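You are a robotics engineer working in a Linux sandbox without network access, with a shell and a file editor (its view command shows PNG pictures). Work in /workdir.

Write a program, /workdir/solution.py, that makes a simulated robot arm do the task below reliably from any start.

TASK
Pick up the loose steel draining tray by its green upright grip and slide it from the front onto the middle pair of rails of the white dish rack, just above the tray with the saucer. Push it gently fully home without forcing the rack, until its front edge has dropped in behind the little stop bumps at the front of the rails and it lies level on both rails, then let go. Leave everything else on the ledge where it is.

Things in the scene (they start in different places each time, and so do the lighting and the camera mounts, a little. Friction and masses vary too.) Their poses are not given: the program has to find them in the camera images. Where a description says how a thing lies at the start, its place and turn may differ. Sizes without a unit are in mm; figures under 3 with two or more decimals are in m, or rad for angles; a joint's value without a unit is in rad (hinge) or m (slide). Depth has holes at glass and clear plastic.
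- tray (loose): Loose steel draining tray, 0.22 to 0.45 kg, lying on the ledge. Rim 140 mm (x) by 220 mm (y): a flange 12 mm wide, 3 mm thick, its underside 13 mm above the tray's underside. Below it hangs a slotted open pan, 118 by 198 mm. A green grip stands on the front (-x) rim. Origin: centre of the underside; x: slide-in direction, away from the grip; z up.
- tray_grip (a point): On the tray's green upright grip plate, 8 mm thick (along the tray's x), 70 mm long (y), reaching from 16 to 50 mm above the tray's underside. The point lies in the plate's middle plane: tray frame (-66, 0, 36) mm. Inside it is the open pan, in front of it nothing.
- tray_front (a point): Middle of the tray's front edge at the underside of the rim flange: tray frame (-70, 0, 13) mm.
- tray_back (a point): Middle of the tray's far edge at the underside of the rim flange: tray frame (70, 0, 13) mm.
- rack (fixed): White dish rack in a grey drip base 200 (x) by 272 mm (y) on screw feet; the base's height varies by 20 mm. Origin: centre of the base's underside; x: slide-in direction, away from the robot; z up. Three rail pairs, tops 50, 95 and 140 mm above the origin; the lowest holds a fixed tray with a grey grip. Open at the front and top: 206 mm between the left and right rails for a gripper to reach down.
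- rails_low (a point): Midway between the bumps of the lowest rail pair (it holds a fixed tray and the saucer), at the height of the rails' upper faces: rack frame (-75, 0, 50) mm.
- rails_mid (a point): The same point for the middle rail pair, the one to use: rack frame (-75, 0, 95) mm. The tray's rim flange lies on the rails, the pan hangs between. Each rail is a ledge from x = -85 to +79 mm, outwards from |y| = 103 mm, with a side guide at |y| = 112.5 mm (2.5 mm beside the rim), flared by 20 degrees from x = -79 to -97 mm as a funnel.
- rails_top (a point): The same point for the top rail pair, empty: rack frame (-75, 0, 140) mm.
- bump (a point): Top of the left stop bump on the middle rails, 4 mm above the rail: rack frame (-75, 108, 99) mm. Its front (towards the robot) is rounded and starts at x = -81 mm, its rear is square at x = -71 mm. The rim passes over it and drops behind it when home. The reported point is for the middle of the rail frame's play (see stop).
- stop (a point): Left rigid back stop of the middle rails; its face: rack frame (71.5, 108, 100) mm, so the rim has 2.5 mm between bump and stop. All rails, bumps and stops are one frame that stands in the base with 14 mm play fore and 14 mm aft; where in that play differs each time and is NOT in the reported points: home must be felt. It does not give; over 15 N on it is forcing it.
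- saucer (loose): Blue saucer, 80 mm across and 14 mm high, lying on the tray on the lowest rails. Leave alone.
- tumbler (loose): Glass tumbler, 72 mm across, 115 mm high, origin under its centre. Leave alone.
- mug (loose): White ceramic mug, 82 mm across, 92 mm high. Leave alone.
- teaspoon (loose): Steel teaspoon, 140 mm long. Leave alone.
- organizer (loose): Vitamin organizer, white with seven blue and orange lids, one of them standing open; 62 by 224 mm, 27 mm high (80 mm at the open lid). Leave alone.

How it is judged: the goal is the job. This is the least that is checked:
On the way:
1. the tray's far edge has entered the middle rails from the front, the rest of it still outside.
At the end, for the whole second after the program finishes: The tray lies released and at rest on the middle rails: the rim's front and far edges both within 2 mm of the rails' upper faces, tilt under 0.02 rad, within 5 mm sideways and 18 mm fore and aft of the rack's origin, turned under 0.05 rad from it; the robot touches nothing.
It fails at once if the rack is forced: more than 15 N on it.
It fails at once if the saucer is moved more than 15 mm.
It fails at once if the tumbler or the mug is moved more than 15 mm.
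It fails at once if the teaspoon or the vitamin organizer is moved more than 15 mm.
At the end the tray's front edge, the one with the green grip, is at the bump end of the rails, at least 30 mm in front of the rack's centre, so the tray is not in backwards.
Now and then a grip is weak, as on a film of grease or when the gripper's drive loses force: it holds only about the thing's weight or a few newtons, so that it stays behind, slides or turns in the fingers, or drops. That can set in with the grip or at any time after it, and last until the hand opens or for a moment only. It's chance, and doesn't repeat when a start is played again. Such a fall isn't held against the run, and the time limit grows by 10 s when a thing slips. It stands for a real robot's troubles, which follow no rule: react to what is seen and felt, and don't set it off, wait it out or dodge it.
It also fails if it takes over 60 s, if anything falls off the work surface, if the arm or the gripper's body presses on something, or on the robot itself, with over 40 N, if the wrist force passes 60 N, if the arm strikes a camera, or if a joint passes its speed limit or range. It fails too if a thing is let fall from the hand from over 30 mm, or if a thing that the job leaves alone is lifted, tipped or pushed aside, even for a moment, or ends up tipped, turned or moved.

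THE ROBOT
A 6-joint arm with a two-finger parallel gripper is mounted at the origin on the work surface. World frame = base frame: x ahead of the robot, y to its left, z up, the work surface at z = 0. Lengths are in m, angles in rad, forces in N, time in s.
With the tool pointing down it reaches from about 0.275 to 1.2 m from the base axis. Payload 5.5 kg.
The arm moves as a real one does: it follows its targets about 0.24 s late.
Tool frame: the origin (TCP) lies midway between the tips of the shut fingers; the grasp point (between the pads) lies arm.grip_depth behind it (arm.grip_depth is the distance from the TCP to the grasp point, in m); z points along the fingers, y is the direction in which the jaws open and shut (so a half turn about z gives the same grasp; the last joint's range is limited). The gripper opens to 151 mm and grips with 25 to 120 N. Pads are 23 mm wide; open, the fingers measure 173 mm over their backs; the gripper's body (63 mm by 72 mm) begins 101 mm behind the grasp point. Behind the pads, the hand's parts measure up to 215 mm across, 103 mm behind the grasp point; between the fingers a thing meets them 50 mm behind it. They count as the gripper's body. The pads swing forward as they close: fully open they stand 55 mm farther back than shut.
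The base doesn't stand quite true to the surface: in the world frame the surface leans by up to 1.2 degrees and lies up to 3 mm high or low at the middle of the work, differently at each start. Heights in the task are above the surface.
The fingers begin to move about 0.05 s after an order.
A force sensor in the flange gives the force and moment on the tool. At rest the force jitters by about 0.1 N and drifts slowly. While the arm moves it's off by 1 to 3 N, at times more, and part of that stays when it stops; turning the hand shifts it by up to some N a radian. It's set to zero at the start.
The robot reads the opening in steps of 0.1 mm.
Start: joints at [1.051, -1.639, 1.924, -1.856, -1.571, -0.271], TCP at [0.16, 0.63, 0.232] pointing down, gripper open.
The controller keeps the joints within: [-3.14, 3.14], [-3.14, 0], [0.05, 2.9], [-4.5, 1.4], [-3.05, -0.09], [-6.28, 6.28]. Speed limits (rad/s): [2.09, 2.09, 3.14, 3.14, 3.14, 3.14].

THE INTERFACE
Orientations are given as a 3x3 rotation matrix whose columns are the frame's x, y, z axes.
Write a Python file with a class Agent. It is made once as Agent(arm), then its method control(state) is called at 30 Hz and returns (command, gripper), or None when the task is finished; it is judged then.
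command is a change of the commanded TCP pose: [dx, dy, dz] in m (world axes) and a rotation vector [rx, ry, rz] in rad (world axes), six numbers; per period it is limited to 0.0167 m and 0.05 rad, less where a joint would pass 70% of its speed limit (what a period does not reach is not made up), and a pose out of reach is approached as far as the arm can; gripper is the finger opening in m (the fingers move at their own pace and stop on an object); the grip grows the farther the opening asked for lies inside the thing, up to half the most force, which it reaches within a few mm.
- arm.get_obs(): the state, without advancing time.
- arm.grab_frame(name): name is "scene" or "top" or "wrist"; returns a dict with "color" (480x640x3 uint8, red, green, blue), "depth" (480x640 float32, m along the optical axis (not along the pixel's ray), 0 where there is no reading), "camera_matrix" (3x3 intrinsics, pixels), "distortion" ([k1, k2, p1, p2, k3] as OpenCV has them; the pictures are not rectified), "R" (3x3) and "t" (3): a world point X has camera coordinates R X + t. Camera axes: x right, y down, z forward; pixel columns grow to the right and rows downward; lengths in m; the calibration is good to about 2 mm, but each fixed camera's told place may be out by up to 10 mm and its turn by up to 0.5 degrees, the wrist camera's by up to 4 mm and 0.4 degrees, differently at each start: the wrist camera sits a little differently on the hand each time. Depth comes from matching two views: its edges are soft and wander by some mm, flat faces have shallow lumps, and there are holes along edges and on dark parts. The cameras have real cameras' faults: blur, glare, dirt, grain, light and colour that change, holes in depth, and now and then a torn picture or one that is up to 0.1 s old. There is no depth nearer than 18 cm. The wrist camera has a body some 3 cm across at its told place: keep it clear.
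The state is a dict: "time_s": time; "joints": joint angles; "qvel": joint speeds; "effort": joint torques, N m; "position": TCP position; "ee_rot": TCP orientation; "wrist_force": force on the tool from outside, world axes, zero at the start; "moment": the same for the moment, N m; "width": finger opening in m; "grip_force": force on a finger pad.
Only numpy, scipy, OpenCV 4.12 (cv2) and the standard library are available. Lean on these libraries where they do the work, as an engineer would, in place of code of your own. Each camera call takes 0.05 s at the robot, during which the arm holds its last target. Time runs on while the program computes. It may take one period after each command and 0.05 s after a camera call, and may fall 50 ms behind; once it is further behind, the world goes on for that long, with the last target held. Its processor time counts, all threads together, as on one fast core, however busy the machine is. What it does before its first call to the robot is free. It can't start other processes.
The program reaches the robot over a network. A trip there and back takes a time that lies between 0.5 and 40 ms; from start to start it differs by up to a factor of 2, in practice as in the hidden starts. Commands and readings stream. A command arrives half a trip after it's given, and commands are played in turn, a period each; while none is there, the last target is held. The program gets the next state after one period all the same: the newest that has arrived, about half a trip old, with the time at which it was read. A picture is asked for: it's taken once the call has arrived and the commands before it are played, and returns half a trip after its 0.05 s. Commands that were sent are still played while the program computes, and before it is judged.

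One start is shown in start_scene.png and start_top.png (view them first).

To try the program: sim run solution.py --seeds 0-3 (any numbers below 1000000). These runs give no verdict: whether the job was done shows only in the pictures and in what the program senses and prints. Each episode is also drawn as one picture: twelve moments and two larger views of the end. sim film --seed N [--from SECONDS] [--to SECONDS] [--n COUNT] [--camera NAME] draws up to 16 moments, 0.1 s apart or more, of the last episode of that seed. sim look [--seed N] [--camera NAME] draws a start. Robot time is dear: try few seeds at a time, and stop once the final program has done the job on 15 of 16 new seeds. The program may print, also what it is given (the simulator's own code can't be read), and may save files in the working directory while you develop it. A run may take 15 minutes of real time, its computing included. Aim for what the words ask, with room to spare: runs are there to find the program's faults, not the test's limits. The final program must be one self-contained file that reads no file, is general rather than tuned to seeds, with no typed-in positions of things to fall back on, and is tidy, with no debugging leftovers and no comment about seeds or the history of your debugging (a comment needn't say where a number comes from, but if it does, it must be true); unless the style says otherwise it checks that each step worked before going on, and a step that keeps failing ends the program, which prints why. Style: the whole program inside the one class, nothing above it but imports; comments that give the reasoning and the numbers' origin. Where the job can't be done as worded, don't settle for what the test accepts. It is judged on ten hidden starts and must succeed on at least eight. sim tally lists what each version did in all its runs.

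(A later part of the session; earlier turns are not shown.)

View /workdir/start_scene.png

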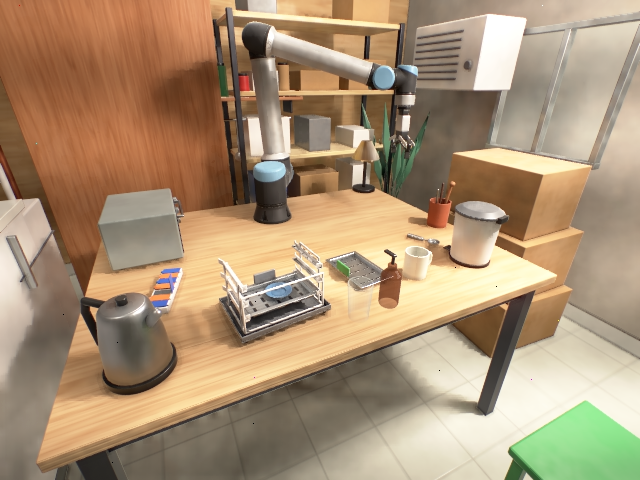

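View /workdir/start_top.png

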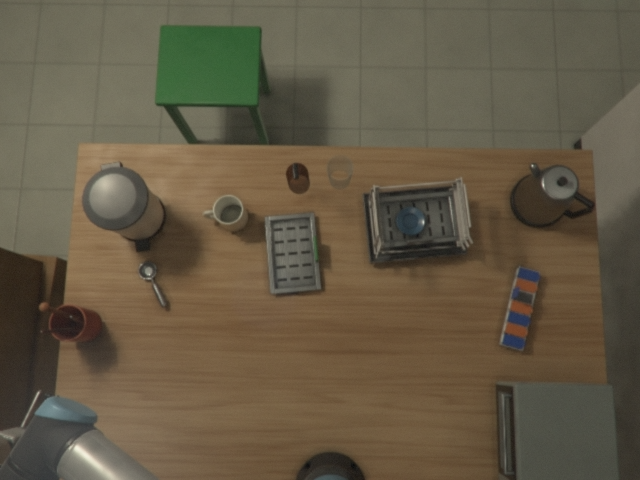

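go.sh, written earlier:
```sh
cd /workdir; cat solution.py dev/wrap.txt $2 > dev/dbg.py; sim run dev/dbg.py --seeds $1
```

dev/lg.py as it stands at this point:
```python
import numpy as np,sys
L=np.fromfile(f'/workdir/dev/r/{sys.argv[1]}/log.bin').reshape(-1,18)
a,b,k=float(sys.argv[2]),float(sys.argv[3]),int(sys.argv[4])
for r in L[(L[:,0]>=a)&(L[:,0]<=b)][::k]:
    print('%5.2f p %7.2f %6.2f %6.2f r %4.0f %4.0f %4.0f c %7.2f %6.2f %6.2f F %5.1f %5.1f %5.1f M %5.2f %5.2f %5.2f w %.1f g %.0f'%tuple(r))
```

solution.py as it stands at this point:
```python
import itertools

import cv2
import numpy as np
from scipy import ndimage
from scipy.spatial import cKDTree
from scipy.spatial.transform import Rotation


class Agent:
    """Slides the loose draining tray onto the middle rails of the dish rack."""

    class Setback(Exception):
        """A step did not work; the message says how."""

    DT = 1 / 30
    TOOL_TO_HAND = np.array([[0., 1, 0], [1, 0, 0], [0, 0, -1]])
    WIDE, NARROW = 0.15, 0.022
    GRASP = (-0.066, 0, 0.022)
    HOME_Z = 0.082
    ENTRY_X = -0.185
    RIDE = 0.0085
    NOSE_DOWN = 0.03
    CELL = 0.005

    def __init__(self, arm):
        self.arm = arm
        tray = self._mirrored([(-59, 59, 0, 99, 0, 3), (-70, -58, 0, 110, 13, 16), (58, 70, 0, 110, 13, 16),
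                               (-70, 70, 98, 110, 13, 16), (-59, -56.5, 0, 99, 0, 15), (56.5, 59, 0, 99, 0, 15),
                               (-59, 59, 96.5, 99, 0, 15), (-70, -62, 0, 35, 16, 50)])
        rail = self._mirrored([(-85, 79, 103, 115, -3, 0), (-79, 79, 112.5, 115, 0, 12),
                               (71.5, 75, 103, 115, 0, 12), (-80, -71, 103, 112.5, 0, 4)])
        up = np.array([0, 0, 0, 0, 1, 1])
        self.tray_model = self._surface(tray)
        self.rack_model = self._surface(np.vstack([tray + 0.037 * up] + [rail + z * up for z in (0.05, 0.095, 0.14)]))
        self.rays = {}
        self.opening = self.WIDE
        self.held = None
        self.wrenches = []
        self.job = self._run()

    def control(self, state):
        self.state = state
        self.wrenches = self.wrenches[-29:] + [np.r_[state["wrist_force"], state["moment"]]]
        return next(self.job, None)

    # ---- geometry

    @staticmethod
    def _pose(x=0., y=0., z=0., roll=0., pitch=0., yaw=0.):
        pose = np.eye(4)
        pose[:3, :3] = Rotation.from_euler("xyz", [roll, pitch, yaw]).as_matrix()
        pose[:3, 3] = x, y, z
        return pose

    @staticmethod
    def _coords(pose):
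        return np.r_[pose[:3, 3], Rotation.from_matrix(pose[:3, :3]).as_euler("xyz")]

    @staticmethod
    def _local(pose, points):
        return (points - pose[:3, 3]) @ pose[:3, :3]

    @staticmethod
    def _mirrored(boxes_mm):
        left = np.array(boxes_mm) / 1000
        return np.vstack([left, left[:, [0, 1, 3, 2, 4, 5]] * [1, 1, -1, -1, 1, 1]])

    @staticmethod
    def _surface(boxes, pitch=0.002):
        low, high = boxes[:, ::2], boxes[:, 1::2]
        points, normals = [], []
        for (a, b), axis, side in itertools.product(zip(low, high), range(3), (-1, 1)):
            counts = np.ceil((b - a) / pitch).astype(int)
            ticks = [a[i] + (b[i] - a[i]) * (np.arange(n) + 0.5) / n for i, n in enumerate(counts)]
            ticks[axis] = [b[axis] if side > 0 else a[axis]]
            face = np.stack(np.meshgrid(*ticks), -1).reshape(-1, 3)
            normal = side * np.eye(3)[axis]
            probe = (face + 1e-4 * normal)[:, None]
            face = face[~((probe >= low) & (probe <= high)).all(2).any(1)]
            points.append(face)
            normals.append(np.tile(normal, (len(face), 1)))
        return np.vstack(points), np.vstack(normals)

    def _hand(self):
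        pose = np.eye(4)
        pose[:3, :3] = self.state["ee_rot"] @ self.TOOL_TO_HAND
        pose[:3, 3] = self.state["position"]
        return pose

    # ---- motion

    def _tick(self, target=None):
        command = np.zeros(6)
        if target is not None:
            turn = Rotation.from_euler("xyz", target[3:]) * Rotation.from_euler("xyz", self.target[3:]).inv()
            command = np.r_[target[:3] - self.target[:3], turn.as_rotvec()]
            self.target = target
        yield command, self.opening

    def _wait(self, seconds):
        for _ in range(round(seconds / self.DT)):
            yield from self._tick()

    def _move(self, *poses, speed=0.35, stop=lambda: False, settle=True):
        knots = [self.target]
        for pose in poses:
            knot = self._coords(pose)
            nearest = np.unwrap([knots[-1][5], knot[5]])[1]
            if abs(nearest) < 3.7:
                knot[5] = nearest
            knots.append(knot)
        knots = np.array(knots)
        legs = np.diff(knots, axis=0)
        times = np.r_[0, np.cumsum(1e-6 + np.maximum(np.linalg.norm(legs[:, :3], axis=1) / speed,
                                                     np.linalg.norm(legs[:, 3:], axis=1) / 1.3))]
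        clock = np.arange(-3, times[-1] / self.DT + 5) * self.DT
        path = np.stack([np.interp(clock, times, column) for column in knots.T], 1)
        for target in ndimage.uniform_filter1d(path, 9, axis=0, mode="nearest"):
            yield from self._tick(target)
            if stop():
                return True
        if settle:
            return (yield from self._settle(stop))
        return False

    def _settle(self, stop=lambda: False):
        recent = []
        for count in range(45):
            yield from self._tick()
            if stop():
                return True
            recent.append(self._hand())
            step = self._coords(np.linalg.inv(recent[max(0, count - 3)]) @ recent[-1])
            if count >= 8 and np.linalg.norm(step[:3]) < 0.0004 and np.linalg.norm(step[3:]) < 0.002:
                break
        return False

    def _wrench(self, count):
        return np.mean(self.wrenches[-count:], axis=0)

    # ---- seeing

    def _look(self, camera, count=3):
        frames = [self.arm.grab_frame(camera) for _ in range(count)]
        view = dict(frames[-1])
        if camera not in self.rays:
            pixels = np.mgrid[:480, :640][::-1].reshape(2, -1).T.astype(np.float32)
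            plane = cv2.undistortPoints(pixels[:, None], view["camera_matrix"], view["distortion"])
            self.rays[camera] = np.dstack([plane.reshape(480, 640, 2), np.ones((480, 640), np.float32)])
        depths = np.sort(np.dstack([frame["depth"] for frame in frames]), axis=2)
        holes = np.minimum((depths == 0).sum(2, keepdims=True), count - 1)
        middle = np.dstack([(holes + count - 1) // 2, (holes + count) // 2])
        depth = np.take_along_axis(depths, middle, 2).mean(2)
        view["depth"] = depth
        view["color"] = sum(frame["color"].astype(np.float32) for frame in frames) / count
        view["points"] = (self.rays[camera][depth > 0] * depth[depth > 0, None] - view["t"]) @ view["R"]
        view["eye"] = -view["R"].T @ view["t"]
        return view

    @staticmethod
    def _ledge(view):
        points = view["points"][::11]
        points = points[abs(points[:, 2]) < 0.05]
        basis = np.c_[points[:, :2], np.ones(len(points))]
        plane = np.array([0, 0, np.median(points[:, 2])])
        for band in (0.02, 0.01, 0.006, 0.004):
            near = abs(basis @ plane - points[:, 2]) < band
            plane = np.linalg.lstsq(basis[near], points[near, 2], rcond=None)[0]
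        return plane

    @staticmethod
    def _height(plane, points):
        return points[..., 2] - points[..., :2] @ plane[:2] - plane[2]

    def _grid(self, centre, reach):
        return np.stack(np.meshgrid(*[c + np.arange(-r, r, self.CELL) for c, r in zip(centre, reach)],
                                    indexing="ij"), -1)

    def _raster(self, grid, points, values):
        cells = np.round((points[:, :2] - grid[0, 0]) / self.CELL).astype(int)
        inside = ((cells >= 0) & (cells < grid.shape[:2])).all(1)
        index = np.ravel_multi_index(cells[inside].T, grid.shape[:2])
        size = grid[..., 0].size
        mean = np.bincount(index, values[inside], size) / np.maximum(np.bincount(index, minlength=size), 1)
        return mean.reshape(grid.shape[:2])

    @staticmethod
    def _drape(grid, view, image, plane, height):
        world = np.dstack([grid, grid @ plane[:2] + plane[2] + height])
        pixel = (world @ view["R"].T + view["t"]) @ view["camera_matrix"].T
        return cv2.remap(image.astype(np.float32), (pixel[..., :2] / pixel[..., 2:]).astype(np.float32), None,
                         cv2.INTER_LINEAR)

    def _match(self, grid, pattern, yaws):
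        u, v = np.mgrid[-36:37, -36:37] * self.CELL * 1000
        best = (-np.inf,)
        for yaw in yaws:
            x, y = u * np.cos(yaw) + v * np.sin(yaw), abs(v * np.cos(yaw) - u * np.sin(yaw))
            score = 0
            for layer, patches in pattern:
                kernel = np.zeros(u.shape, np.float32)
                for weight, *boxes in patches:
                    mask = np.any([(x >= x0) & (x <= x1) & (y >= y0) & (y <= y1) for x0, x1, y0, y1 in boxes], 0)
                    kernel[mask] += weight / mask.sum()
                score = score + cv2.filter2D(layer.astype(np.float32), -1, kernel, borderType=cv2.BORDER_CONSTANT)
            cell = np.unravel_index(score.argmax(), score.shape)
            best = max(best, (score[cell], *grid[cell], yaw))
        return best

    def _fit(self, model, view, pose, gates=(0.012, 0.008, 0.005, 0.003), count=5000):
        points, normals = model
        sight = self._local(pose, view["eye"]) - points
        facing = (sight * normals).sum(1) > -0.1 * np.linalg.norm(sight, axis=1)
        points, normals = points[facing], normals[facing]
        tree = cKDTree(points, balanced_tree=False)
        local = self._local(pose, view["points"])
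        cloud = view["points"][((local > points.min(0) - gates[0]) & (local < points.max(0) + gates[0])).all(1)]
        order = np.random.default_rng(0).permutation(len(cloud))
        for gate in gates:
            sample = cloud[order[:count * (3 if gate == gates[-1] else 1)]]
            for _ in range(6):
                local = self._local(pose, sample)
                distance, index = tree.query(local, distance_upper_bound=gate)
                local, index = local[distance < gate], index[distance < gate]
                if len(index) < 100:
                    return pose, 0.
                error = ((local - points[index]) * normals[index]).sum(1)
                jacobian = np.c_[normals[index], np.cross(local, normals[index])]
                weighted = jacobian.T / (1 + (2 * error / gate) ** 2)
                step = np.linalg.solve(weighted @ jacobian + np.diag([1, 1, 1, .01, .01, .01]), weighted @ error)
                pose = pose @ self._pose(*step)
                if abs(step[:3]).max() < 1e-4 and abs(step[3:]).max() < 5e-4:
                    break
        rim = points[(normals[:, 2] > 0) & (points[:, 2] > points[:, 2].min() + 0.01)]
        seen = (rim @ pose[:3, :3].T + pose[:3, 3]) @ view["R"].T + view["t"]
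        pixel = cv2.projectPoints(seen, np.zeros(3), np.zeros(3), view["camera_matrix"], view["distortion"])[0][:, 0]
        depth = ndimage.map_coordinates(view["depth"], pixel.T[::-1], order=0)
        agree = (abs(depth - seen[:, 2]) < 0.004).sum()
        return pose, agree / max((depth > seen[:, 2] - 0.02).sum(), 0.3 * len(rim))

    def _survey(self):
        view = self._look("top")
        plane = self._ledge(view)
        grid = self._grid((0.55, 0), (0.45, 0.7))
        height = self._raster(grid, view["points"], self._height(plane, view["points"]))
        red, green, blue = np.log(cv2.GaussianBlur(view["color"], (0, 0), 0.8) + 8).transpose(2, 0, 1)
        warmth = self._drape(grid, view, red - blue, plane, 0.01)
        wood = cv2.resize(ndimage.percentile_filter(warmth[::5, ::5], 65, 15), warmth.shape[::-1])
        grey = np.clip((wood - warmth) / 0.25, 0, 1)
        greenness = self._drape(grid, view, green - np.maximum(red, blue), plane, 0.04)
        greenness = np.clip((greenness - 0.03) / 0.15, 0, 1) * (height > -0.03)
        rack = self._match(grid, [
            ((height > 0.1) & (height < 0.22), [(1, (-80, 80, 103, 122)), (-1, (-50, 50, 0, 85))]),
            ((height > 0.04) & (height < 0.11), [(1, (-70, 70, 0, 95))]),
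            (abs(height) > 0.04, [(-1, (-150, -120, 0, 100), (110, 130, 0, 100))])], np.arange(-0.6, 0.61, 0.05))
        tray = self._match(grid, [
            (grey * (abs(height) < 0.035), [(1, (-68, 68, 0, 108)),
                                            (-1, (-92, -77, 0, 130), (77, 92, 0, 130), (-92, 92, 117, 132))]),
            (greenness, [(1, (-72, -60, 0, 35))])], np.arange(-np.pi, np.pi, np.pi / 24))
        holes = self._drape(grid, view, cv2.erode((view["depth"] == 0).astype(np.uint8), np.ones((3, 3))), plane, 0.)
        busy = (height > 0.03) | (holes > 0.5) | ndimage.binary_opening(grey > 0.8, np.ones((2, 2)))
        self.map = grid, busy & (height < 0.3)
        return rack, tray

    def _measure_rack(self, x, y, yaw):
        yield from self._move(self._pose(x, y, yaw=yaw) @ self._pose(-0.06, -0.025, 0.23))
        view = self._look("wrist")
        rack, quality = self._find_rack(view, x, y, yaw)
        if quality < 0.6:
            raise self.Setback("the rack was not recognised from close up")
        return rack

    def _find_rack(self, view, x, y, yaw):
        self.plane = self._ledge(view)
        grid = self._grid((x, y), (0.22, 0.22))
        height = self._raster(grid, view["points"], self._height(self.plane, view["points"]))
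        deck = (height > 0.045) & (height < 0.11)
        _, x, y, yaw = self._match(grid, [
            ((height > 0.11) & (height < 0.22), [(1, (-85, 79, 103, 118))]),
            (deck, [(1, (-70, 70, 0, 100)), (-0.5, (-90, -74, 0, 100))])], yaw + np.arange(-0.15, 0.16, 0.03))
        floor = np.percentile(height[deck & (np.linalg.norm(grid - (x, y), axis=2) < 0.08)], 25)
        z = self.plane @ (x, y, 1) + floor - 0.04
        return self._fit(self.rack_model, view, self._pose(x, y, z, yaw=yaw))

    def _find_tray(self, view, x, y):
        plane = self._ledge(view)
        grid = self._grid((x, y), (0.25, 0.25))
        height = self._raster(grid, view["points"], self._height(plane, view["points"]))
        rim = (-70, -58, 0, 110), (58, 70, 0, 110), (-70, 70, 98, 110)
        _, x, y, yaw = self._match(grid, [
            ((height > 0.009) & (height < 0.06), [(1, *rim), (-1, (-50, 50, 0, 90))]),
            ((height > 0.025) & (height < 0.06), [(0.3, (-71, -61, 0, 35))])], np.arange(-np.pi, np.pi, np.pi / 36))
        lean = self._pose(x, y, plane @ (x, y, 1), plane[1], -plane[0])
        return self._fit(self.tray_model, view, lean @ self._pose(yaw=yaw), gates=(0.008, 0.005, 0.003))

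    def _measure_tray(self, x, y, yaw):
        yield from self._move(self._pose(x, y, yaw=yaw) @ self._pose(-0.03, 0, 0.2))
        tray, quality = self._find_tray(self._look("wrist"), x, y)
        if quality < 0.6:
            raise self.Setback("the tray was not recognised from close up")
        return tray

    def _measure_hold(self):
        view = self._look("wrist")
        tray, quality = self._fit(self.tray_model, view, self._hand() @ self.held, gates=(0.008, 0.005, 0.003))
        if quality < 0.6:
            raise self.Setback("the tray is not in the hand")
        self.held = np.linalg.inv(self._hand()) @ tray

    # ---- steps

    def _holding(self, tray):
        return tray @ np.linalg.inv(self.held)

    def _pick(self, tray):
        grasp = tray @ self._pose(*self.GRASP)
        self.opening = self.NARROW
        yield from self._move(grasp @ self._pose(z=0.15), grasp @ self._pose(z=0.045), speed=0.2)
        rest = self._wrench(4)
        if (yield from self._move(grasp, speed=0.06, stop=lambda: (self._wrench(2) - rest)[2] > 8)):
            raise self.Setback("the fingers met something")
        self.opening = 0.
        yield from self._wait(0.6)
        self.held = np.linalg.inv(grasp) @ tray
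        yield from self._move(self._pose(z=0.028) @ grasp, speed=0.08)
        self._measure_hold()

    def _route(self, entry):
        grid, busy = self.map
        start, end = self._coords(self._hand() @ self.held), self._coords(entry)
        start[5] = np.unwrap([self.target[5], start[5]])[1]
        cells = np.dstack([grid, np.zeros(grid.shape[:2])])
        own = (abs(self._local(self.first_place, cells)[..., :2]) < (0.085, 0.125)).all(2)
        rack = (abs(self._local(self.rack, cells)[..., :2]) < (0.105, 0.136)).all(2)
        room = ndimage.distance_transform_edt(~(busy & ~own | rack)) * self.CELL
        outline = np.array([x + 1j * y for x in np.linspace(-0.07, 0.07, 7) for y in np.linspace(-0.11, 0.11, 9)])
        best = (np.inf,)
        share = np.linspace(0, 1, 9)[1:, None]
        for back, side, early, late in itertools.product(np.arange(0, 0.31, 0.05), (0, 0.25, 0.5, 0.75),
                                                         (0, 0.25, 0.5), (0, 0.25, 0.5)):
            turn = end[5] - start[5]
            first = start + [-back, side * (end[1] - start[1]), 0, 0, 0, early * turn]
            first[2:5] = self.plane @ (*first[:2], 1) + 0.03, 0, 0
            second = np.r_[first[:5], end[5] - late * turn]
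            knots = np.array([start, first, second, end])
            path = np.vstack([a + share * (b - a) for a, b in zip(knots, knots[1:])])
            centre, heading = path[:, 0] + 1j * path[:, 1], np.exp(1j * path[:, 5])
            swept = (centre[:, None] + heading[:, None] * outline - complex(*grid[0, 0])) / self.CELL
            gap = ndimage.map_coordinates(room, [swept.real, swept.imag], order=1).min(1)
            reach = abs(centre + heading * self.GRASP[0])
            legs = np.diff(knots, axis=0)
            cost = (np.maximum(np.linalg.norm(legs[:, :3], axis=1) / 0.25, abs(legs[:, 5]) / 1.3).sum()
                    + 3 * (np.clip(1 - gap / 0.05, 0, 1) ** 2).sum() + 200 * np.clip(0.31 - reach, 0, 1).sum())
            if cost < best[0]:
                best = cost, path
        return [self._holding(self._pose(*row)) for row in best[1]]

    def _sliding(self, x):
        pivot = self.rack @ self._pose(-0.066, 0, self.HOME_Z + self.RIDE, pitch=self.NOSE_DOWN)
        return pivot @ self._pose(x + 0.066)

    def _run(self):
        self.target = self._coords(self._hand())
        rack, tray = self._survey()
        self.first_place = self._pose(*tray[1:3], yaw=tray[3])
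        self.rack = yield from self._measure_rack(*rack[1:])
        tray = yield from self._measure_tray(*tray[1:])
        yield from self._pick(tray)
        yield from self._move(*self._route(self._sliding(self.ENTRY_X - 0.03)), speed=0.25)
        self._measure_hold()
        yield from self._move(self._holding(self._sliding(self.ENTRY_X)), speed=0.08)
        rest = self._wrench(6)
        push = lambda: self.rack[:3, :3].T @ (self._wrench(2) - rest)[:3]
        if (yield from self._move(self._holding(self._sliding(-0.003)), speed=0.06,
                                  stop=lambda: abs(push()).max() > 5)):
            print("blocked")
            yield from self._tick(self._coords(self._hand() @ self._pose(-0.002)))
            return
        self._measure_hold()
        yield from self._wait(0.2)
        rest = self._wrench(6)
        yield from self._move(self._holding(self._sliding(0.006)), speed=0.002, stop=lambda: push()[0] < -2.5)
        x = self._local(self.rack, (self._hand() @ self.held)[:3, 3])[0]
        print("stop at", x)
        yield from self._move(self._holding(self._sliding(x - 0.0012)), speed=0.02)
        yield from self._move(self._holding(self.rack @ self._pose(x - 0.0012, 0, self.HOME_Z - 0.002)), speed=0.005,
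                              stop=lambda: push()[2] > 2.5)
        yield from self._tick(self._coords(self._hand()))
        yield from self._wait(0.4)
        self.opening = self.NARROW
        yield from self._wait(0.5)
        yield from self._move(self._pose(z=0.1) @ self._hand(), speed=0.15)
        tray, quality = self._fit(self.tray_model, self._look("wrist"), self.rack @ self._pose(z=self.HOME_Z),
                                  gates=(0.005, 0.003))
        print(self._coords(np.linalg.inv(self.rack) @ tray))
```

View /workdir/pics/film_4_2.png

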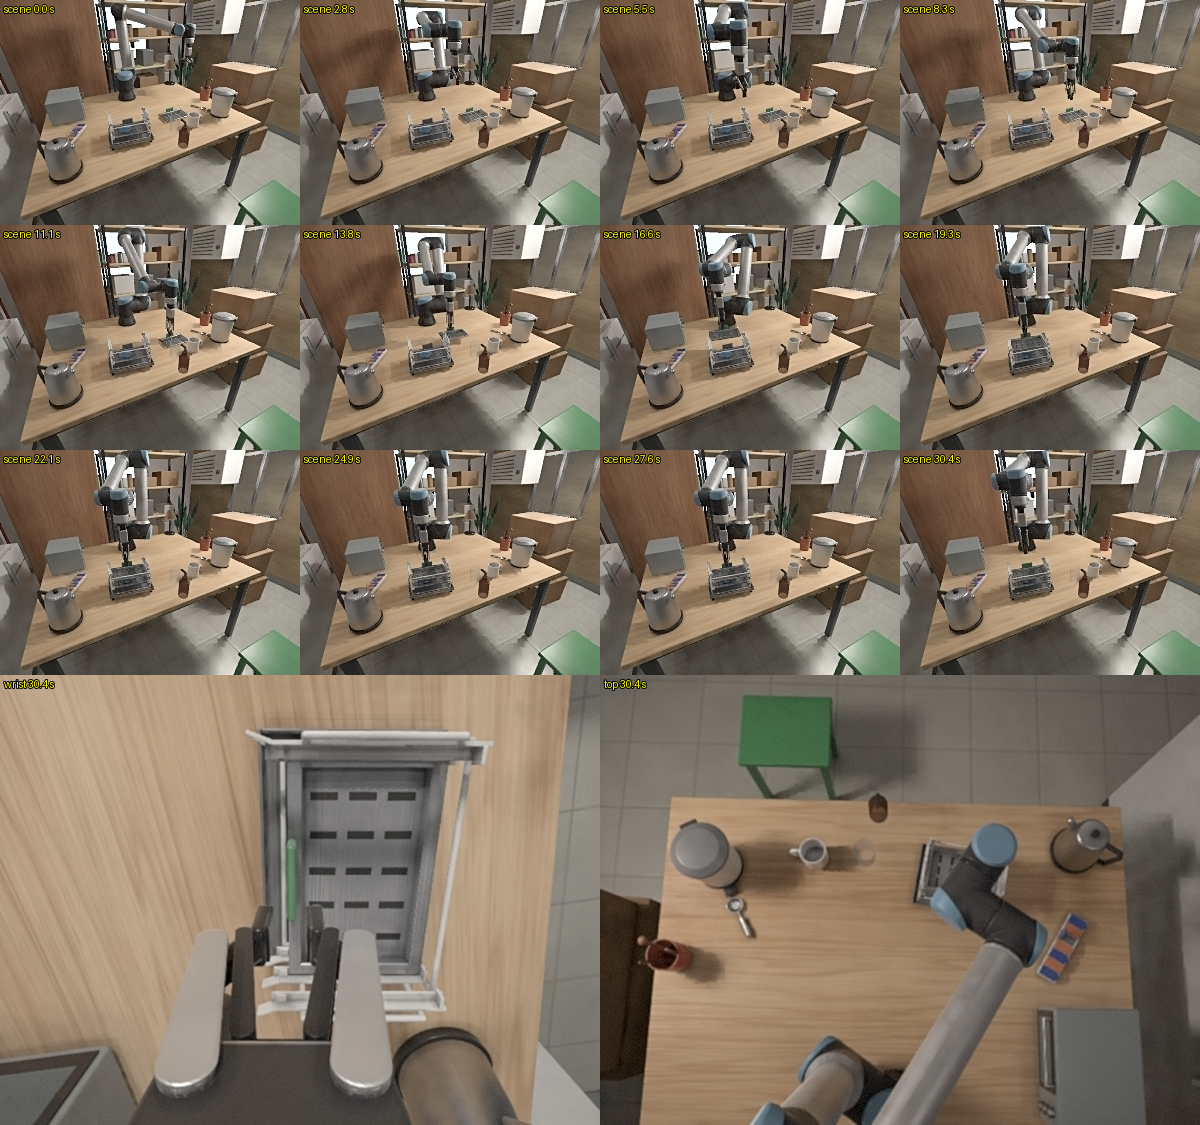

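```bash
cd /workdir; cp solution.py dev/s0.py; python3 - <<'E'
s=open('solution.py').read()
s=s.replace('''    CELL = 0.005
''','''    CELL = 0.005
    LEVER = 0.35
    GOOD_FIT = 0.65
    FIRM = 35
''').replace("ENTRY_X = -0.185","ENTRY_X = -0.18").replace("GRASP = (-0.066, 0, 0.022)","GRASP = (-0.066, 0, 0.0215)")
s=s.replace('''        self.held = None
        self.wrenches''','''        self.rack = self.tray = self.held = self.grip_width = None
        self.jaw_offset = 0.
        self.wrenches''')
s=s.replace('''        yield command, self.opening
''','''        yield command, self.opening
        if self.grip_width is not None and (abs(self.state["width"] - self.grip_width) > 0.0015
                                            or self.state["grip_force"] < self.FIRM):
            raise self.Setback("the grip gave way")
''')
s=s.replace('''            yield from self._tick(target)
            if stop():
                return True
        if settle:
            return (yield from self._settle(stop))
        return False
''','''            yield from self._tick(target)
            if stop():
                return (yield from self._halt())
        return settle and (yield from self._settle(stop))

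    def _halt(self):
        here = self._coords(self._hand())
        here[5] = np.unwrap([self.target[5], here[5]])[1]
        yield from self._tick(self.target + (here - self.target) / max(
            1, np.linalg.norm((here - self.target)[:3]) / 0.016, np.linalg.norm((here - self.target)[3:]) / 0.045))
        while not np.allclose(here, self.target):
            yield from self._tick(self.target + (here - self.target) / max(
                1, np.linalg.norm((here - self.target)[:3]) / 0.016, np.linalg.norm((here - self.target)[3:]) / 0.045))
        return True
'''.replace('''        yield from self._tick(self.target + (here - self.target) / max(
            1, np.linalg.norm((here - self.target)[:3]) / 0.016, np.linalg.norm((here - self.target)[3:]) / 0.045))
        while not np.allclose(here, self.target):
            yield from self._tick(self.target + (here - self.target) / max(
                1, np.linalg.norm((here - self.target)[:3]) / 0.016, np.linalg.norm((here - self.target)[3:]) / 0.045))
''','''        lead = self.target - here
        periods = int(max(np.linalg.norm(lead[:3]) / 0.014, np.linalg.norm(lead[3:]) / 0.04)) + 1
        for target in np.linspace(self.target, here, periods + 1)[1:]:
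            yield from self._tick(target)
'''))
s=s.replace('''            if stop():
                return True
            recent''','''            if stop():
                return (yield from self._halt())
            recent''')
s=s.replace('''    def _wrench(self, count):
        return np.mean(self.wrenches[-count:], axis=0)
''','''    def _tare(self):
        self.rest = np.mean(self.wrenches[-5:], axis=0)

    def _felt(self):
        force, moment = (np.mean(self.wrenches[-2:], axis=0) - self.rest).reshape(2, 3) @ self._hand()[:3, :3]
        return np.array([-moment[1] / self.LEVER, moment[0] / self.LEVER, force[2]])
''')
a=s.index("        rim = points[(normals[:, 2] > 0)"); b=s.index("    def _survey")
s=s[:a]+'''        return pose, self._agreement(model, view, pose)

    @staticmethod
    def _project(view, pose, points):
        seen = (points @ pose[:3, :3].T + pose[:3, 3]) @ view["R"].T + view["t"]
        pixels = cv2.projectPoints(seen, np.zeros(3), np.zeros(3), view["camera_matrix"], view["distortion"])[0]
        pixels = pixels[:, 0].T[::-1]
        return pixels, seen[:, 2], ndimage.map_coordinates(view["depth"], pixels, order=0)

    def _agreement(self, model, view, pose, tolerance=0.004):
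        _, expected, depth = self._project(view, pose, model[2])
        return (abs(depth - expected) < tolerance).sum() / max((depth > expected - 0.02).sum(), 0.35 * len(depth))

    def _best_fit(self, view, guesses):
        guesses = sorted(guesses, key=lambda pose: -self._agreement(self.tray_model, view, pose, 0.008))[:4]
        fits = [self._fit(self.tray_model, view, pose, gates=(0.02, 0.012, 0.006), count=700) for pose in guesses]
        return self._fit(self.tray_model, view, max(fits, key=lambda fit: fit[1])[0])

'''+s[b:]
s=s.replace("gates=(0.012, 0.008, 0.005, 0.003), count","gates=(0.009, 0.005, 0.003), count").replace(", gates=(0.008, 0.005, 0.003))",")")
s=s.replace("points, normals = model\n","points, normals, _ = model\n")
s=s.replace('''        return np.vstack(points), np.vstack(normals)
''','''        points, normals = np.vstack(points), np.vstack(normals)
        tops = np.random.default_rng(0).permutation(points[normals[:, 2] > 0])
        raised = tops[:, 2] > tops[:, 2].min() + 0.005
        return points, normals, np.vstack([tops[raised][:400], tops[~raised][:200]])
''')
s=s.replace('''        return rack, tray

''','''        if rack[0] < 0.9 or tray[0] < 0.5:
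            raise self.Setback("the top camera does not show the rack and the tray")
        return rack[1:], tray[1:]

''').replace("quality < 0.6:","quality < self.GOOD_FIT:")
s=s.replace('''        self.map = grid, busy & (height < 0.3)
''','''        cells = np.dstack([grid, np.zeros(grid.shape[:2])])
        own = (abs(self._local(self._pose(*tray[1:3], yaw=tray[3]), cells)[..., :2]) < (0.085, 0.125)).all(2)
        self.grid, self.busy = grid, busy & ~own & (height < 0.3)
''')
a=s.index("    def _measure_rack"); b=s.index("    def _find_rack")
s=s[:a]+s[b:]
a=s.index("    def _measure_tray"); b=s.index("    def _route"); c=s.index("    def _sliding")
route=s[b:c]
i=route.index("        grid, busy"); j=route.index("        outline =")
route=route[:i]+'''        start, end = self._coords(self._hand() @ self.held), self._coords(entry)
        start[5] = np.unwrap([self.target[5], start[5]])[1]
        room = ndimage.distance_transform_edt(~self.busy) * self.CELL
'''+route[j:].replace("*grid[0, 0]","*self.grid[0, 0]")
s=s[:a]+'''    # ---- steps

    def _find_scene(self):
        (x, y, yaw), tray = self._survey()
        self.opening = self.WIDE
        yield from self._move(self._pose(x, y, yaw=yaw) @ self._pose(-0.07, -0.025, 0.23))
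        rack, quality = self._find_rack(self._look("wrist", 5), x, y, yaw)
        if quality < self.GOOD_FIT:
            raise self.Setback("the rack was not recognised from close up")
        self.rack = rack
        shift = rack[:2, 3] - (x, y)
        self.grid = self.grid + shift
        cells = np.dstack([self.grid, np.zeros(self.busy.shape)])
        self.busy |= (abs(self._local(rack, cells)[..., :2]) < (0.11, 0.136)).all(2)
        self.tray = self._pose(*(tray[:2] + shift), yaw=tray[2])

    def _in_rack(self, tray):
        return self._coords(np.linalg.inv(self.rack) @ tray)

    def _entered(self, tray):
        x, y, z, _, pitch, _ = self._in_rack(tray)
        return x > self.ENTRY_X - 0.01 and abs(y) < 0.015 and z > 0.06 and abs(pitch) < 0.3

    def _locate(self):
        x, y, _, _, _, yaw = self._coords(self.tray)
        on_rails = self._entered(self.tray) and self._in_rack(self.tray)[0] > -0.05
        if not on_rails:
            if self.target[2] < 0.19:
                yield from self._move(self._pose(*self.target[:2], 0.21, yaw=self.target[5]), settle=False)
            self.opening = self.WIDE
            yield from self._move(self._pose(x, y, yaw=yaw) @ self._pose(-0.04, 0, 0.21))
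        view = self._look("wrist")
        tray, quality = (None, 0) if on_rails else self._find_tray(view, x, y)
        if quality < self.GOOD_FIT:
            drop = -self._height(self.plane, self.rack[:3, 3])
            _, y, _, _, _, yaw = self._in_rack(self.tray)
            lying = [self._pose(x, 0, self.HOME_Z + 0.002) for x in np.arange(0, -0.09, -0.008)]
            leaning = [self._pose(x, y, drop, 0, -pitch, yaw) @ self._pose(0.059)
                       for x in np.arange(-0.27, -0.09, 0.012) for pitch in np.arange(0.15, 1.3, 0.12)]
            tray, quality = self._best_fit(view, [self.rack @ pose for pose in lying + leaning * (not on_rails)])
        if quality < self.GOOD_FIT:
            raise self.Setback("the tray was not recognised from close up")
        self.tray = tray
        return view

    def _is_home(self):
        x, y, z, roll, pitch, yaw = self._in_rack(self.tray)
        return (max(abs(x), abs(y)) < 0.005 and abs(z - self.HOME_Z) < 0.003
                and max(abs(roll), abs(pitch)) < 0.014 and abs(yaw) < 0.04)

    def _holding(self, tray):
        return tray @ np.linalg.inv(self.held)

    def _measure_hold(self, guesses=None):
        view = self._look("wrist")
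        self.state = self.arm.get_obs()
        hand = self._hand()
        tray, quality = self._best_fit(view, guesses) if guesses else self._fit(self.tray_model, view, hand @ self.held)
        if quality < self.GOOD_FIT:
            raise self.Setback("the tray is not where the hand held it")
        self.tray, self.held = tray, np.linalg.inv(hand) @ tray
        _, _, tips, roll, pitch, _ = self._coords(np.linalg.inv(self.held))
        if tips > 0.035 or max(abs(roll), abs(pitch)) > 0.12:
            raise self.Setback("the tray has slipped in the fingers")
        pixels, expected, depth = self._project(view, tray, self.tray_model[2])
        on_tray = abs(depth - expected) < 0.002
        self.marks = pixels[:, on_tray], depth[on_tray]

    def _looks_shifted(self):
        pixels, before = self.marks
        depth = ndimage.map_coordinates(self.arm.grab_frame("wrist")["depth"], pixels, order=0)
        return not depth.any() or np.median(abs(depth - before)[depth > 0]) > 0.0018

    def _pick(self):
        grasp = self.tray @ self._pose(*self.GRASP) @ self._pose(self.jaw_offset)
        above = grasp @ self._pose(z=0.04)
        self.opening = self.NARROW
        if self.state["width"] > 0.05:
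            yield from self._move(self._pose(z=max(0.17 - above[2, 3], 0.03)) @ above, speed=0.12, settle=False)
        yield from self._move(above, speed=0.2)
        self._tare()
        if (yield from self._move(grasp, speed=0.05, stop=lambda: (abs(self._felt()) > (2.5, 2.5, 7)).any())):
            raise self.Setback("the fingers met something on the way to the grip")
        for opening in np.linspace(self.NARROW, 0, 24):
            self.opening = opening
            yield from self._tick(self.target + [0, 0, 0.00013 * (opening < 0.018), 0, 0, 0])
        yield from self._wait(0.15)
        if not 0.002 < self.state["width"] < 0.01 or self.state["grip_force"] < self.FIRM:
            raise self.Setback("the fingers have no firm hold of the grip")
        self.held, self.grip_width = np.linalg.inv(grasp) @ self.tray, self.state["width"]
        self.mishaps = 0
        x, y, _, _, _, yaw = self._coords(self.tray)
        if self._entered(self.tray):
            yield from self._move(self._holding(self._sliding(min(self._in_rack(self.tray)[0], -0.001))), speed=0.02)
        else:
            yield from self._move(self._pose(z=0.03) @ grasp, speed=0.08)
        self._measure_hold()
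        self.jaw_offset = np.clip(np.linalg.inv(self.held)[0, 3] - self.GRASP[0], -0.005, 0.005)

'''+route+'''    def _carry(self):
        yield from self._move(*self._route(self._sliding(self.ENTRY_X - 0.035)), speed=0.25, settle=False)
        yield from self._move(self._holding(self._sliding(self.ENTRY_X)), speed=0.12)
        self._measure_hold()

    def _sliding(self, x, y=0.):
        pivot = self.rack @ self._pose(-0.066, y, self.HOME_Z + self.RIDE, pitch=self.NOSE_DOWN)
        return pivot @ self._pose(x + 0.066)

    def _slide_in(self):
        x, y, end = self._in_rack(self.tray)[0], 0., -0.003
        self._tare()
        yield from self._move(self._holding(self._sliding(min(x, end))), speed=0.03, settle=False)
        for count in itertools.count():
            if x >= end:
                break
            if count % 9 == 0 and self._looks_shifted() and self._looks_shifted():
                raise self.Setback("the tray is slipping in the fingers")
            ahead, aside, up = self._felt()
            if abs(ahead) > 3.5 or abs(aside) > 6 or abs(up) > 9:
                yield from self._halt()
                yield from self._move(self._hand() @ self._pose(-0.006), speed=0.05)
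                raise self.Setback("the tray caught on its way in")
            y += 0.0008 * self.DT * (aside - np.clip(aside, -0.5, 0.5))
            speed = 0.01 if abs(aside) > 1.5 else 0.035 if x < -0.115 else 0.06
            x = min(end, x + self.DT * min(speed, 0.008 + 4 * (end - x)))
            yield from self._tick(self._coords(self._holding(self._sliding(x, y))))
        yield from self._settle()
        self._measure_hold()
        return y

    def _seat(self, y):
        self._tare()
        if not (yield from self._move(self._holding(self._sliding(0.007, y)), speed=0.003,
                                      stop=lambda: self._felt()[0] < -2)):
            raise self.Setback("the back stops were not felt")
        x = self._in_rack(self._hand() @ self.held)[0] - 0.0008
        if x < -0.003:
            raise self.Setback("the tray stopped short of home")
        level = self.rack @ self._pose(x, y, self.HOME_Z)
        yield from self._move(self._holding(self._sliding(x, y)), speed=0.02, settle=False)
        yield from self._move(self._holding(level @ self._pose(z=0.006)), speed=0.02)
        if self._looks_shifted() and self._looks_shifted():
            raise self.Setback("the tray is slipping in the fingers")
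        self._tare()
        landed = yield from self._move(self._holding(level @ self._pose(z=-0.004)), speed=0.0025,
                                       stop=lambda: self._felt()[2] > 2.2 or abs(self._felt()[:2]).max() > 1.5)
        if not landed or self._in_rack(self._hand() @ self.held)[2] > self.HOME_Z + 0.0025 and not self.mishaps:
            raise self.Setback("the rim did not come down behind the bumps")
        yield from self._wait(0.2)

    def _let_go(self):
        if self.held is not None:
            self.tray = self._hand() @ self.held
        self.held = self.grip_width = None
        for opening in np.linspace(min(self.state["width"], self.NARROW), self.NARROW, 12):
            self.opening = opening
            yield from self._tick()
        yield from self._move(self._hand() @ self._pose(z=0.1), speed=0.2)

    def _set_down(self):
        x, y = self._in_rack(self._hand() @ self.held)[:2]
        inside = x > -0.12 and abs(y) < 0.015
        way = max(-0.02 - x, 0) if inside else min(-0.23 - x, 0) if abs(y) < 0.15 else 0
        self._tare()
        if way:
            yield from self._move(self._pose(*self.rack[:3, 0] * way) @ self._hand(), speed=0.04 if inside else 0.1,
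                                  stop=lambda: abs(self._felt()[:2]).max() > 5)
        if inside:
            yield from self._move(self._pose(z=-0.003) @ self._hand(), speed=0.004, stop=lambda: self._felt()[2] > 2)
            return
        self._tare()
        for height, speed in (0.052, 0.07), (self.GRASP[2], 0.012):
            drop = self._height(self.plane, self.target[:3]) - height
            if drop > 0 and (yield from self._move(self._pose(z=-drop) @ self._pose(*self.target), speed=speed,
                                                   stop=lambda: self._felt()[2] > 7)):
                break

    def _recover(self):
        self.grip_width = None
        if self.held is not None:
            self.tray = self._hand() @ self.held
            yield from self._halt()
            yield from self._settle()
            self.mishaps += 1
            if self.state["width"] > 0.002 and self.state["grip_force"] > self.FIRM and self.mishaps < 2:
                try:
                    self._measure_hold([self._hand() @ self._pose(z=-slid, roll=roll) @ self.held
                                        for slid in (0, 0.006, 0.012) for roll in (-0.1, 0, 0.1)])
                    self.grip_width = self.state["width"]
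                    return
                except self.Setback as why:
                    print(f"Taking a new grip: {why}.")
            if self.state["width"] > 0.002:
                yield from self._set_down()
            else:
                self.held = None
        if self.opening != self.WIDE and self.target[2] < 0.19:
            yield from self._let_go()

    def _run(self):
        self.target = self._coords(self._hand())
        for _ in range(8):
            try:
                if self.rack is None:
                    yield from self._find_scene()
                if self.held is None:
                    view = yield from self._locate()
                    if self._is_home():
                        print("Done: the tray lies home on the middle rails.")
                        return
                    yield from self._pick()
                if not self._entered(self.tray):
                    yield from self._carry()
                y = yield from self._slide_in()
                yield from self._seat(y)
                yield from self._let_go()
            except self.Setback as why:
                print(f"Setback at {self.state['time_s']:.1f} s: {why}.")
                yield from self._recover()
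        print("Giving up.")
'''
open('solution.py','w').write(s)
E
cat >> dev/wrap.txt <<'E'
    def _phase(s,name,g):
        t0=s.state['time_s']; r0=np.mean(s.wrenches[-5:],0); W=[]
        try:
            v=next(g)
            while True:
                yield v
                f,m=(s.wrenches[-1]-r0).reshape(2,3)@s._hand()[:3,:3]; W.append([-m[1]/.35,m[0]/.35,f[2]])
                v=next(g)
        except StopIteration as e: return e.value
        finally:
            W=np.array(W or [[0,0,0.]])
            print(' %s %.1f-%.1f felt'%(name,t0,s.state['time_s']),W.min(0),W.max(0),'w %.1f g %.0f'%(s.state['width']*1e3,s.state['grip_force']), '' if s.held is None else s._in_rack(s._hand()@s.held)*1e3)
    def _pick(s): return (yield from s._phase('PICK',super()._pick()))
    def _slide_in(s): return (yield from s._phase('SLIDE',super()._slide_in()))
    def _seat(s,y): return (yield from s._phase('SEAT',super()._seat(y)))
    def _let_go(s): return (yield from s._phase('LETGO',super()._let_go()))
    def _set_down(s): return (yield from s._phase('SETDOWN',super()._set_down()))
E
bash dev/go.sh 3-6
```

```text
seed 3: ran (33.03 s, 0.81 s of it while the program computed)
  peaks (forces smoothed over 0.04 s; joint_speed as a share of its limit): {'wrist_N': 4.77, 'joint_speed': 0.41}
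  printed:
    TAG /workdir/dev/r/57339
     match 1.852 0.660 -0.220 0.050
     match 1.093 0.575 0.215 1.440
     match 1.734 0.650 -0.210 0.020
     4.3 f8 fit rack q=0.81 inrack [ 653.4 -207.2   23.9    6.   -18.1   36.5] inhand [  64.1   37.9 -206.1    6.   -18.1  -13.3]
     match 1.240 0.573 0.223 1.484
     7.0 f11 fit tray q=0.91 inrack [ -65.2  431.7  -26.6   -1.8    1.4 1457.9] inhand [  35.2   -5.  -211.3  -19.1   -6.5   55.7]
     13.3 f14 fit tray q=0.92 inrack [ -65.4  431.9    0.8   -0.8   18.7 1456.9] inhand [ 66.    0.4 -23.7   0.4  17.1  -1. ]
     PICK 7.0-13.3 felt [-0.7 -0.2 -4.8] [0.6 0.2 1.7] w 4.6 g 61 [ -65.4  431.9    0.8   -0.8   18.7 1456.9]
     17.4 f17 fit tray q=0.90 inrack [-180.1   -0.    93.6    0.3   30.     1.6] inhand [ 66.1   0.1 -23.7   0.1  16.7   0.6]
     23.4 f34 fit tray q=0.95 inrack [-3.5  0.2 88.2 -0.3 30.1  0. ] inhand [ 66.    0.  -23.7  -0.7  16.1   0.6]
     SLIDE 17.4-23.4 felt [-0.3 -0.1 -0.9] [0.2 0.  0.7] w 4.6 g 61 [-3.5  0.2 88.2 -0.3 30.1  0. ]
     SEAT 23.4-29.6 felt [-4.2 -0.4 -0.8] [0.1 0.7 5.2] w 4.6 g 61 [ 0.5  0.1 81.8  0.2  0.3 -0. ]
     LETGO 29.6-31.4 felt [ 0.1 -0.6 -4.5] [ 1.  -0.2  1.2] w 22.0 g 0 
     31.4 f38 fit tray q=0.91 inrack [ 0.3  0.1 81.8 -0.7 -2.  -0.8] inhand [  65.8   -0.1 -123.4   -1.7   13.8   -0.1]
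    Done: the tray lies home on the middle rails.
seed 4: ran (34.47 s, 0.94 s of it while the program computed)
  peaks (forces smoothed over 0.04 s; joint_speed as a share of its limit): {'wrist_N': 6.42, 'joint_speed': 0.49}
  printed:
    TAG /workdir/dev/r/07437
     match 1.882 0.715 -0.170 -0.150
     match 0.903 0.500 0.260 0.916
     match 1.699 0.720 -0.165 -0.150
     4.3 f8 fit rack q=0.83 inrack [ 720.4 -168.1   26.7   -3.1   14.1 -162.9] inhand [  75.2   27.5 -203.3   -3.1   14.1  -12.8]
     match 1.187 0.510 0.257 -2.182
     7.0 f11 fit tray q=0.92 inrack [ -278.6   385.8   -31.7     1.7    -3.  -1993.2] inhand [   38.1    -4.   -212.4    -9.8   -11.7 -3071.6]
     PICK 7.0-14.2 felt [-1.2 -0.7 -4. ] [0.8 0.1 1.5] w 6.5 g 31 [ -279.    385.7   -26.5     1.3    -3.5 -1993.1]
    Setback at 14.2 s: the grip gave way.
     15.0 f14 fit tray q=0.93 inrack [ -278.4   384.6   -31.2     1.1     1.2 -1992.8] inhand [ 66.9   0.8 -26.5  -0.6   4.3   0.3]
     18.9 f17 fit tray q=0.90 inrack [-181.    -0.4   92.8    0.2   42.4    0.8] inhand [ 66.2   0.3 -27.3  -0.8  16.    1.2]
     24.9 f34 fit tray q=0.92 inrack [-3.3  0.3 88.1 -0.4 29.7  0.4] inhand [ 66.3   0.4 -27.3  -1.4  14.9   1.5]
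     SLIDE 18.9-24.9 felt [-0.4 -0.1 -0.7] [0.1 0.1 1. ] w 4.6 g 63 [-3.3  0.3 88.1 -0.4 29.7  0.4]
     SEAT 24.9-31.0 felt [-3.9 -0.2 -0.8] [0.2 0.3 4.8] w 4.6 g 64 [ 0.3  0.  81.9  0.1  0.2 -0. ]
     LETGO 31.0-32.8 felt [ 0.2 -0.3 -4.4] [1.1 0.  0.4] w 22.0 g 0 
     32.8 f38 fit tray q=0.91 inrack [ 0.2  0.1 81.9 -1.4 -2.6 -1.5] inhand [  66.2    0.4 -127.    -3.1   11.9   -0. ]
    Done: the tray lies home on the middle rails.
seed 5: ran (32.46 s, 0.78 s of it while the program computed)
  peaks (forces smoothed over 0.04 s; joint_speed as a share of its limit): {'wrist_N': 4.05, 'joint_speed': 0.37}
  printed:
    TAG /workdir/dev/r/22971
     match 1.887 0.695 -0.130 -0.100
     match 1.670 0.475 0.220 1.833
     match 1.764 0.695 -0.125 -0.070
     4.1 f8 fit rack q=0.80 inrack [ 698.1 -122.8   14.9   20.2    1.3  -88.5] inhand [  72.5   32.2 -215.1   20.2    1.3   11.6]
     match 1.257 0.473 0.222 1.833
     7.0 f11 fit tray q=0.89 inrack [-254.5  324.7  -20.5    3.4   -1.7 1904.3] inhand [  37.8    5.7 -208.7   -1.9  -21.2  -15.4]
     13.4 f14 fit tray q=0.93 inrack [-255.3  326.3    7.     4.8    8.1 1899.7] inhand [ 67.2   0.1 -23.7   0.9   9.9  -4.5]
     PICK 7.0-13.4 felt [-0.8 -0.1 -3.5] [0.3 0.7 1.6] w 4.9 g 60 [-255.3  326.3    7.     4.8    8.1 1899.7]
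     16.7 f17 fit tray q=0.90 inrack [-180.3   -0.    93.6    0.1   30.4    0.6] inhand [ 67.1  -0.1 -23.7   0.7   9.8  -3.9]
     22.8 f34 fit tray q=0.95 inrack [-3.4  0.4 88.3 -0.6 29.5 -1.3] inhand [ 67.1   0.2 -23.7  -0.1   8.6  -5.1]
     SLIDE 16.7-22.8 felt [-0.3 -0.1 -0.7] [0.1 0.2 1.5] w 4.9 g 60 [-3.4  0.4 88.3 -0.6 29.5 -1.3]
     SEAT 22.8-29.0 felt [-4.1 -0.3 -1. ] [0.2 0.4 5.5] w 4.9 g 61 [-0.   0.  81.3 -0.   0.  -0.1]
     LETGO 29.0-30.8 felt [-0.4 -0.3 -4.5] [ 0.9 -0.1 -0.1] w 22.0 g 0 
     30.8 f38 fit tray q=0.93 inrack [-0.2  0.3 81.7  0.2 -1.8  2.8] inhand [  67.1    0.5 -122.9    0.2    6.5   -2.3]
    Done: the tray lies home on the middle rails.
seed 6: ran (34.5 s, 0.89 s of it while the program computed)
  peaks (forces smoothed over 0.04 s; joint_speed as a share of its limit): {'wrist_N': 4.32, 'joint_speed': 0.53}
  printed:
    TAG /workdir/dev/r/72725
     match 1.844 0.710 -0.200 -0.050
     match 1.610 0.570 0.295 -3.011
     match 1.719 0.710 -0.195 -0.050
     4.3 f8 fit rack q=0.79 inrack [ 707.8 -193.4   16.4    4.2   18.2  -45.3] inhand [  67.7   31.2 -213.5    4.2   18.1    4.7]
     match 1.188 0.573 0.302 -3.054
     8.0 f11 fit tray q=0.90 inrack [ -156.7   488.3   -17.8    -2.      3.7 -2971.6] inhand [  34.7    0.5 -206.5   -9.2  -13.5   -7.7]
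     14.3 f14 fit tray q=0.92 inrack [ -159.1   486.5    10.8    -0.4    13.8 -2971.8] inhand [ 68.    1.5 -22.6   1.5  10.5  -0.3]
     PICK 8.0-14.3 felt [-1.3 -0.  -4.5] [0.2 0.2 2.2] w 4.6 g 60 [ -159.1   486.5    10.8    -0.4    13.8 -2971.8]
     19.1 f17 fit tray q=0.89 inrack [-180.3    0.2   93.7    0.3   31.     1.5] inhand [ 67.9   1.6 -22.5   1.4  11.    1.2]
     25.0 f34 fit tray q=0.93 inrack [-3.3  0.  88.2 -0.8 29.5  0.8] inhand [ 68.    1.4 -22.5   0.3   9.8   1.8]
     SLIDE 19.1-25.0 felt [-0.2 -0.1 -1.1] [0.3 0.1 1.1] w 4.6 g 60 [-3.3  0.  88.2 -0.8 29.5  0.8]
     SEAT 25.0-31.1 felt [-4.5 -0.5 -0.7] [0.2 0.6 5.8] w 4.6 g 61 [ 0.6  0.  82.3 -0.   0.2  0.1]
     LETGO 31.1-32.9 felt [ 0.  -0.5 -4.8] [ 1.2 -0.2 -0.3] w 22.0 g 0 
     32.9 f38 fit tray q=0.89 inrack [ 0.3  0.7 82.   0.7 -4.7  5.4] inhand [  67.8    2.1 -122.4    1.     4.7    7.1]
    Done: the tray lies home on the middle rails.
seed 3 drawn, picture: /workdir/pics/film_8_3.png
seed 4 drawn, picture: /workdir/pics/film_8_4.png
seed 5 drawn, picture: /workdir/pics/film_8_5.png
seed 6 drawn, picture: /workdir/pics/film_8_6.png
4 run
```

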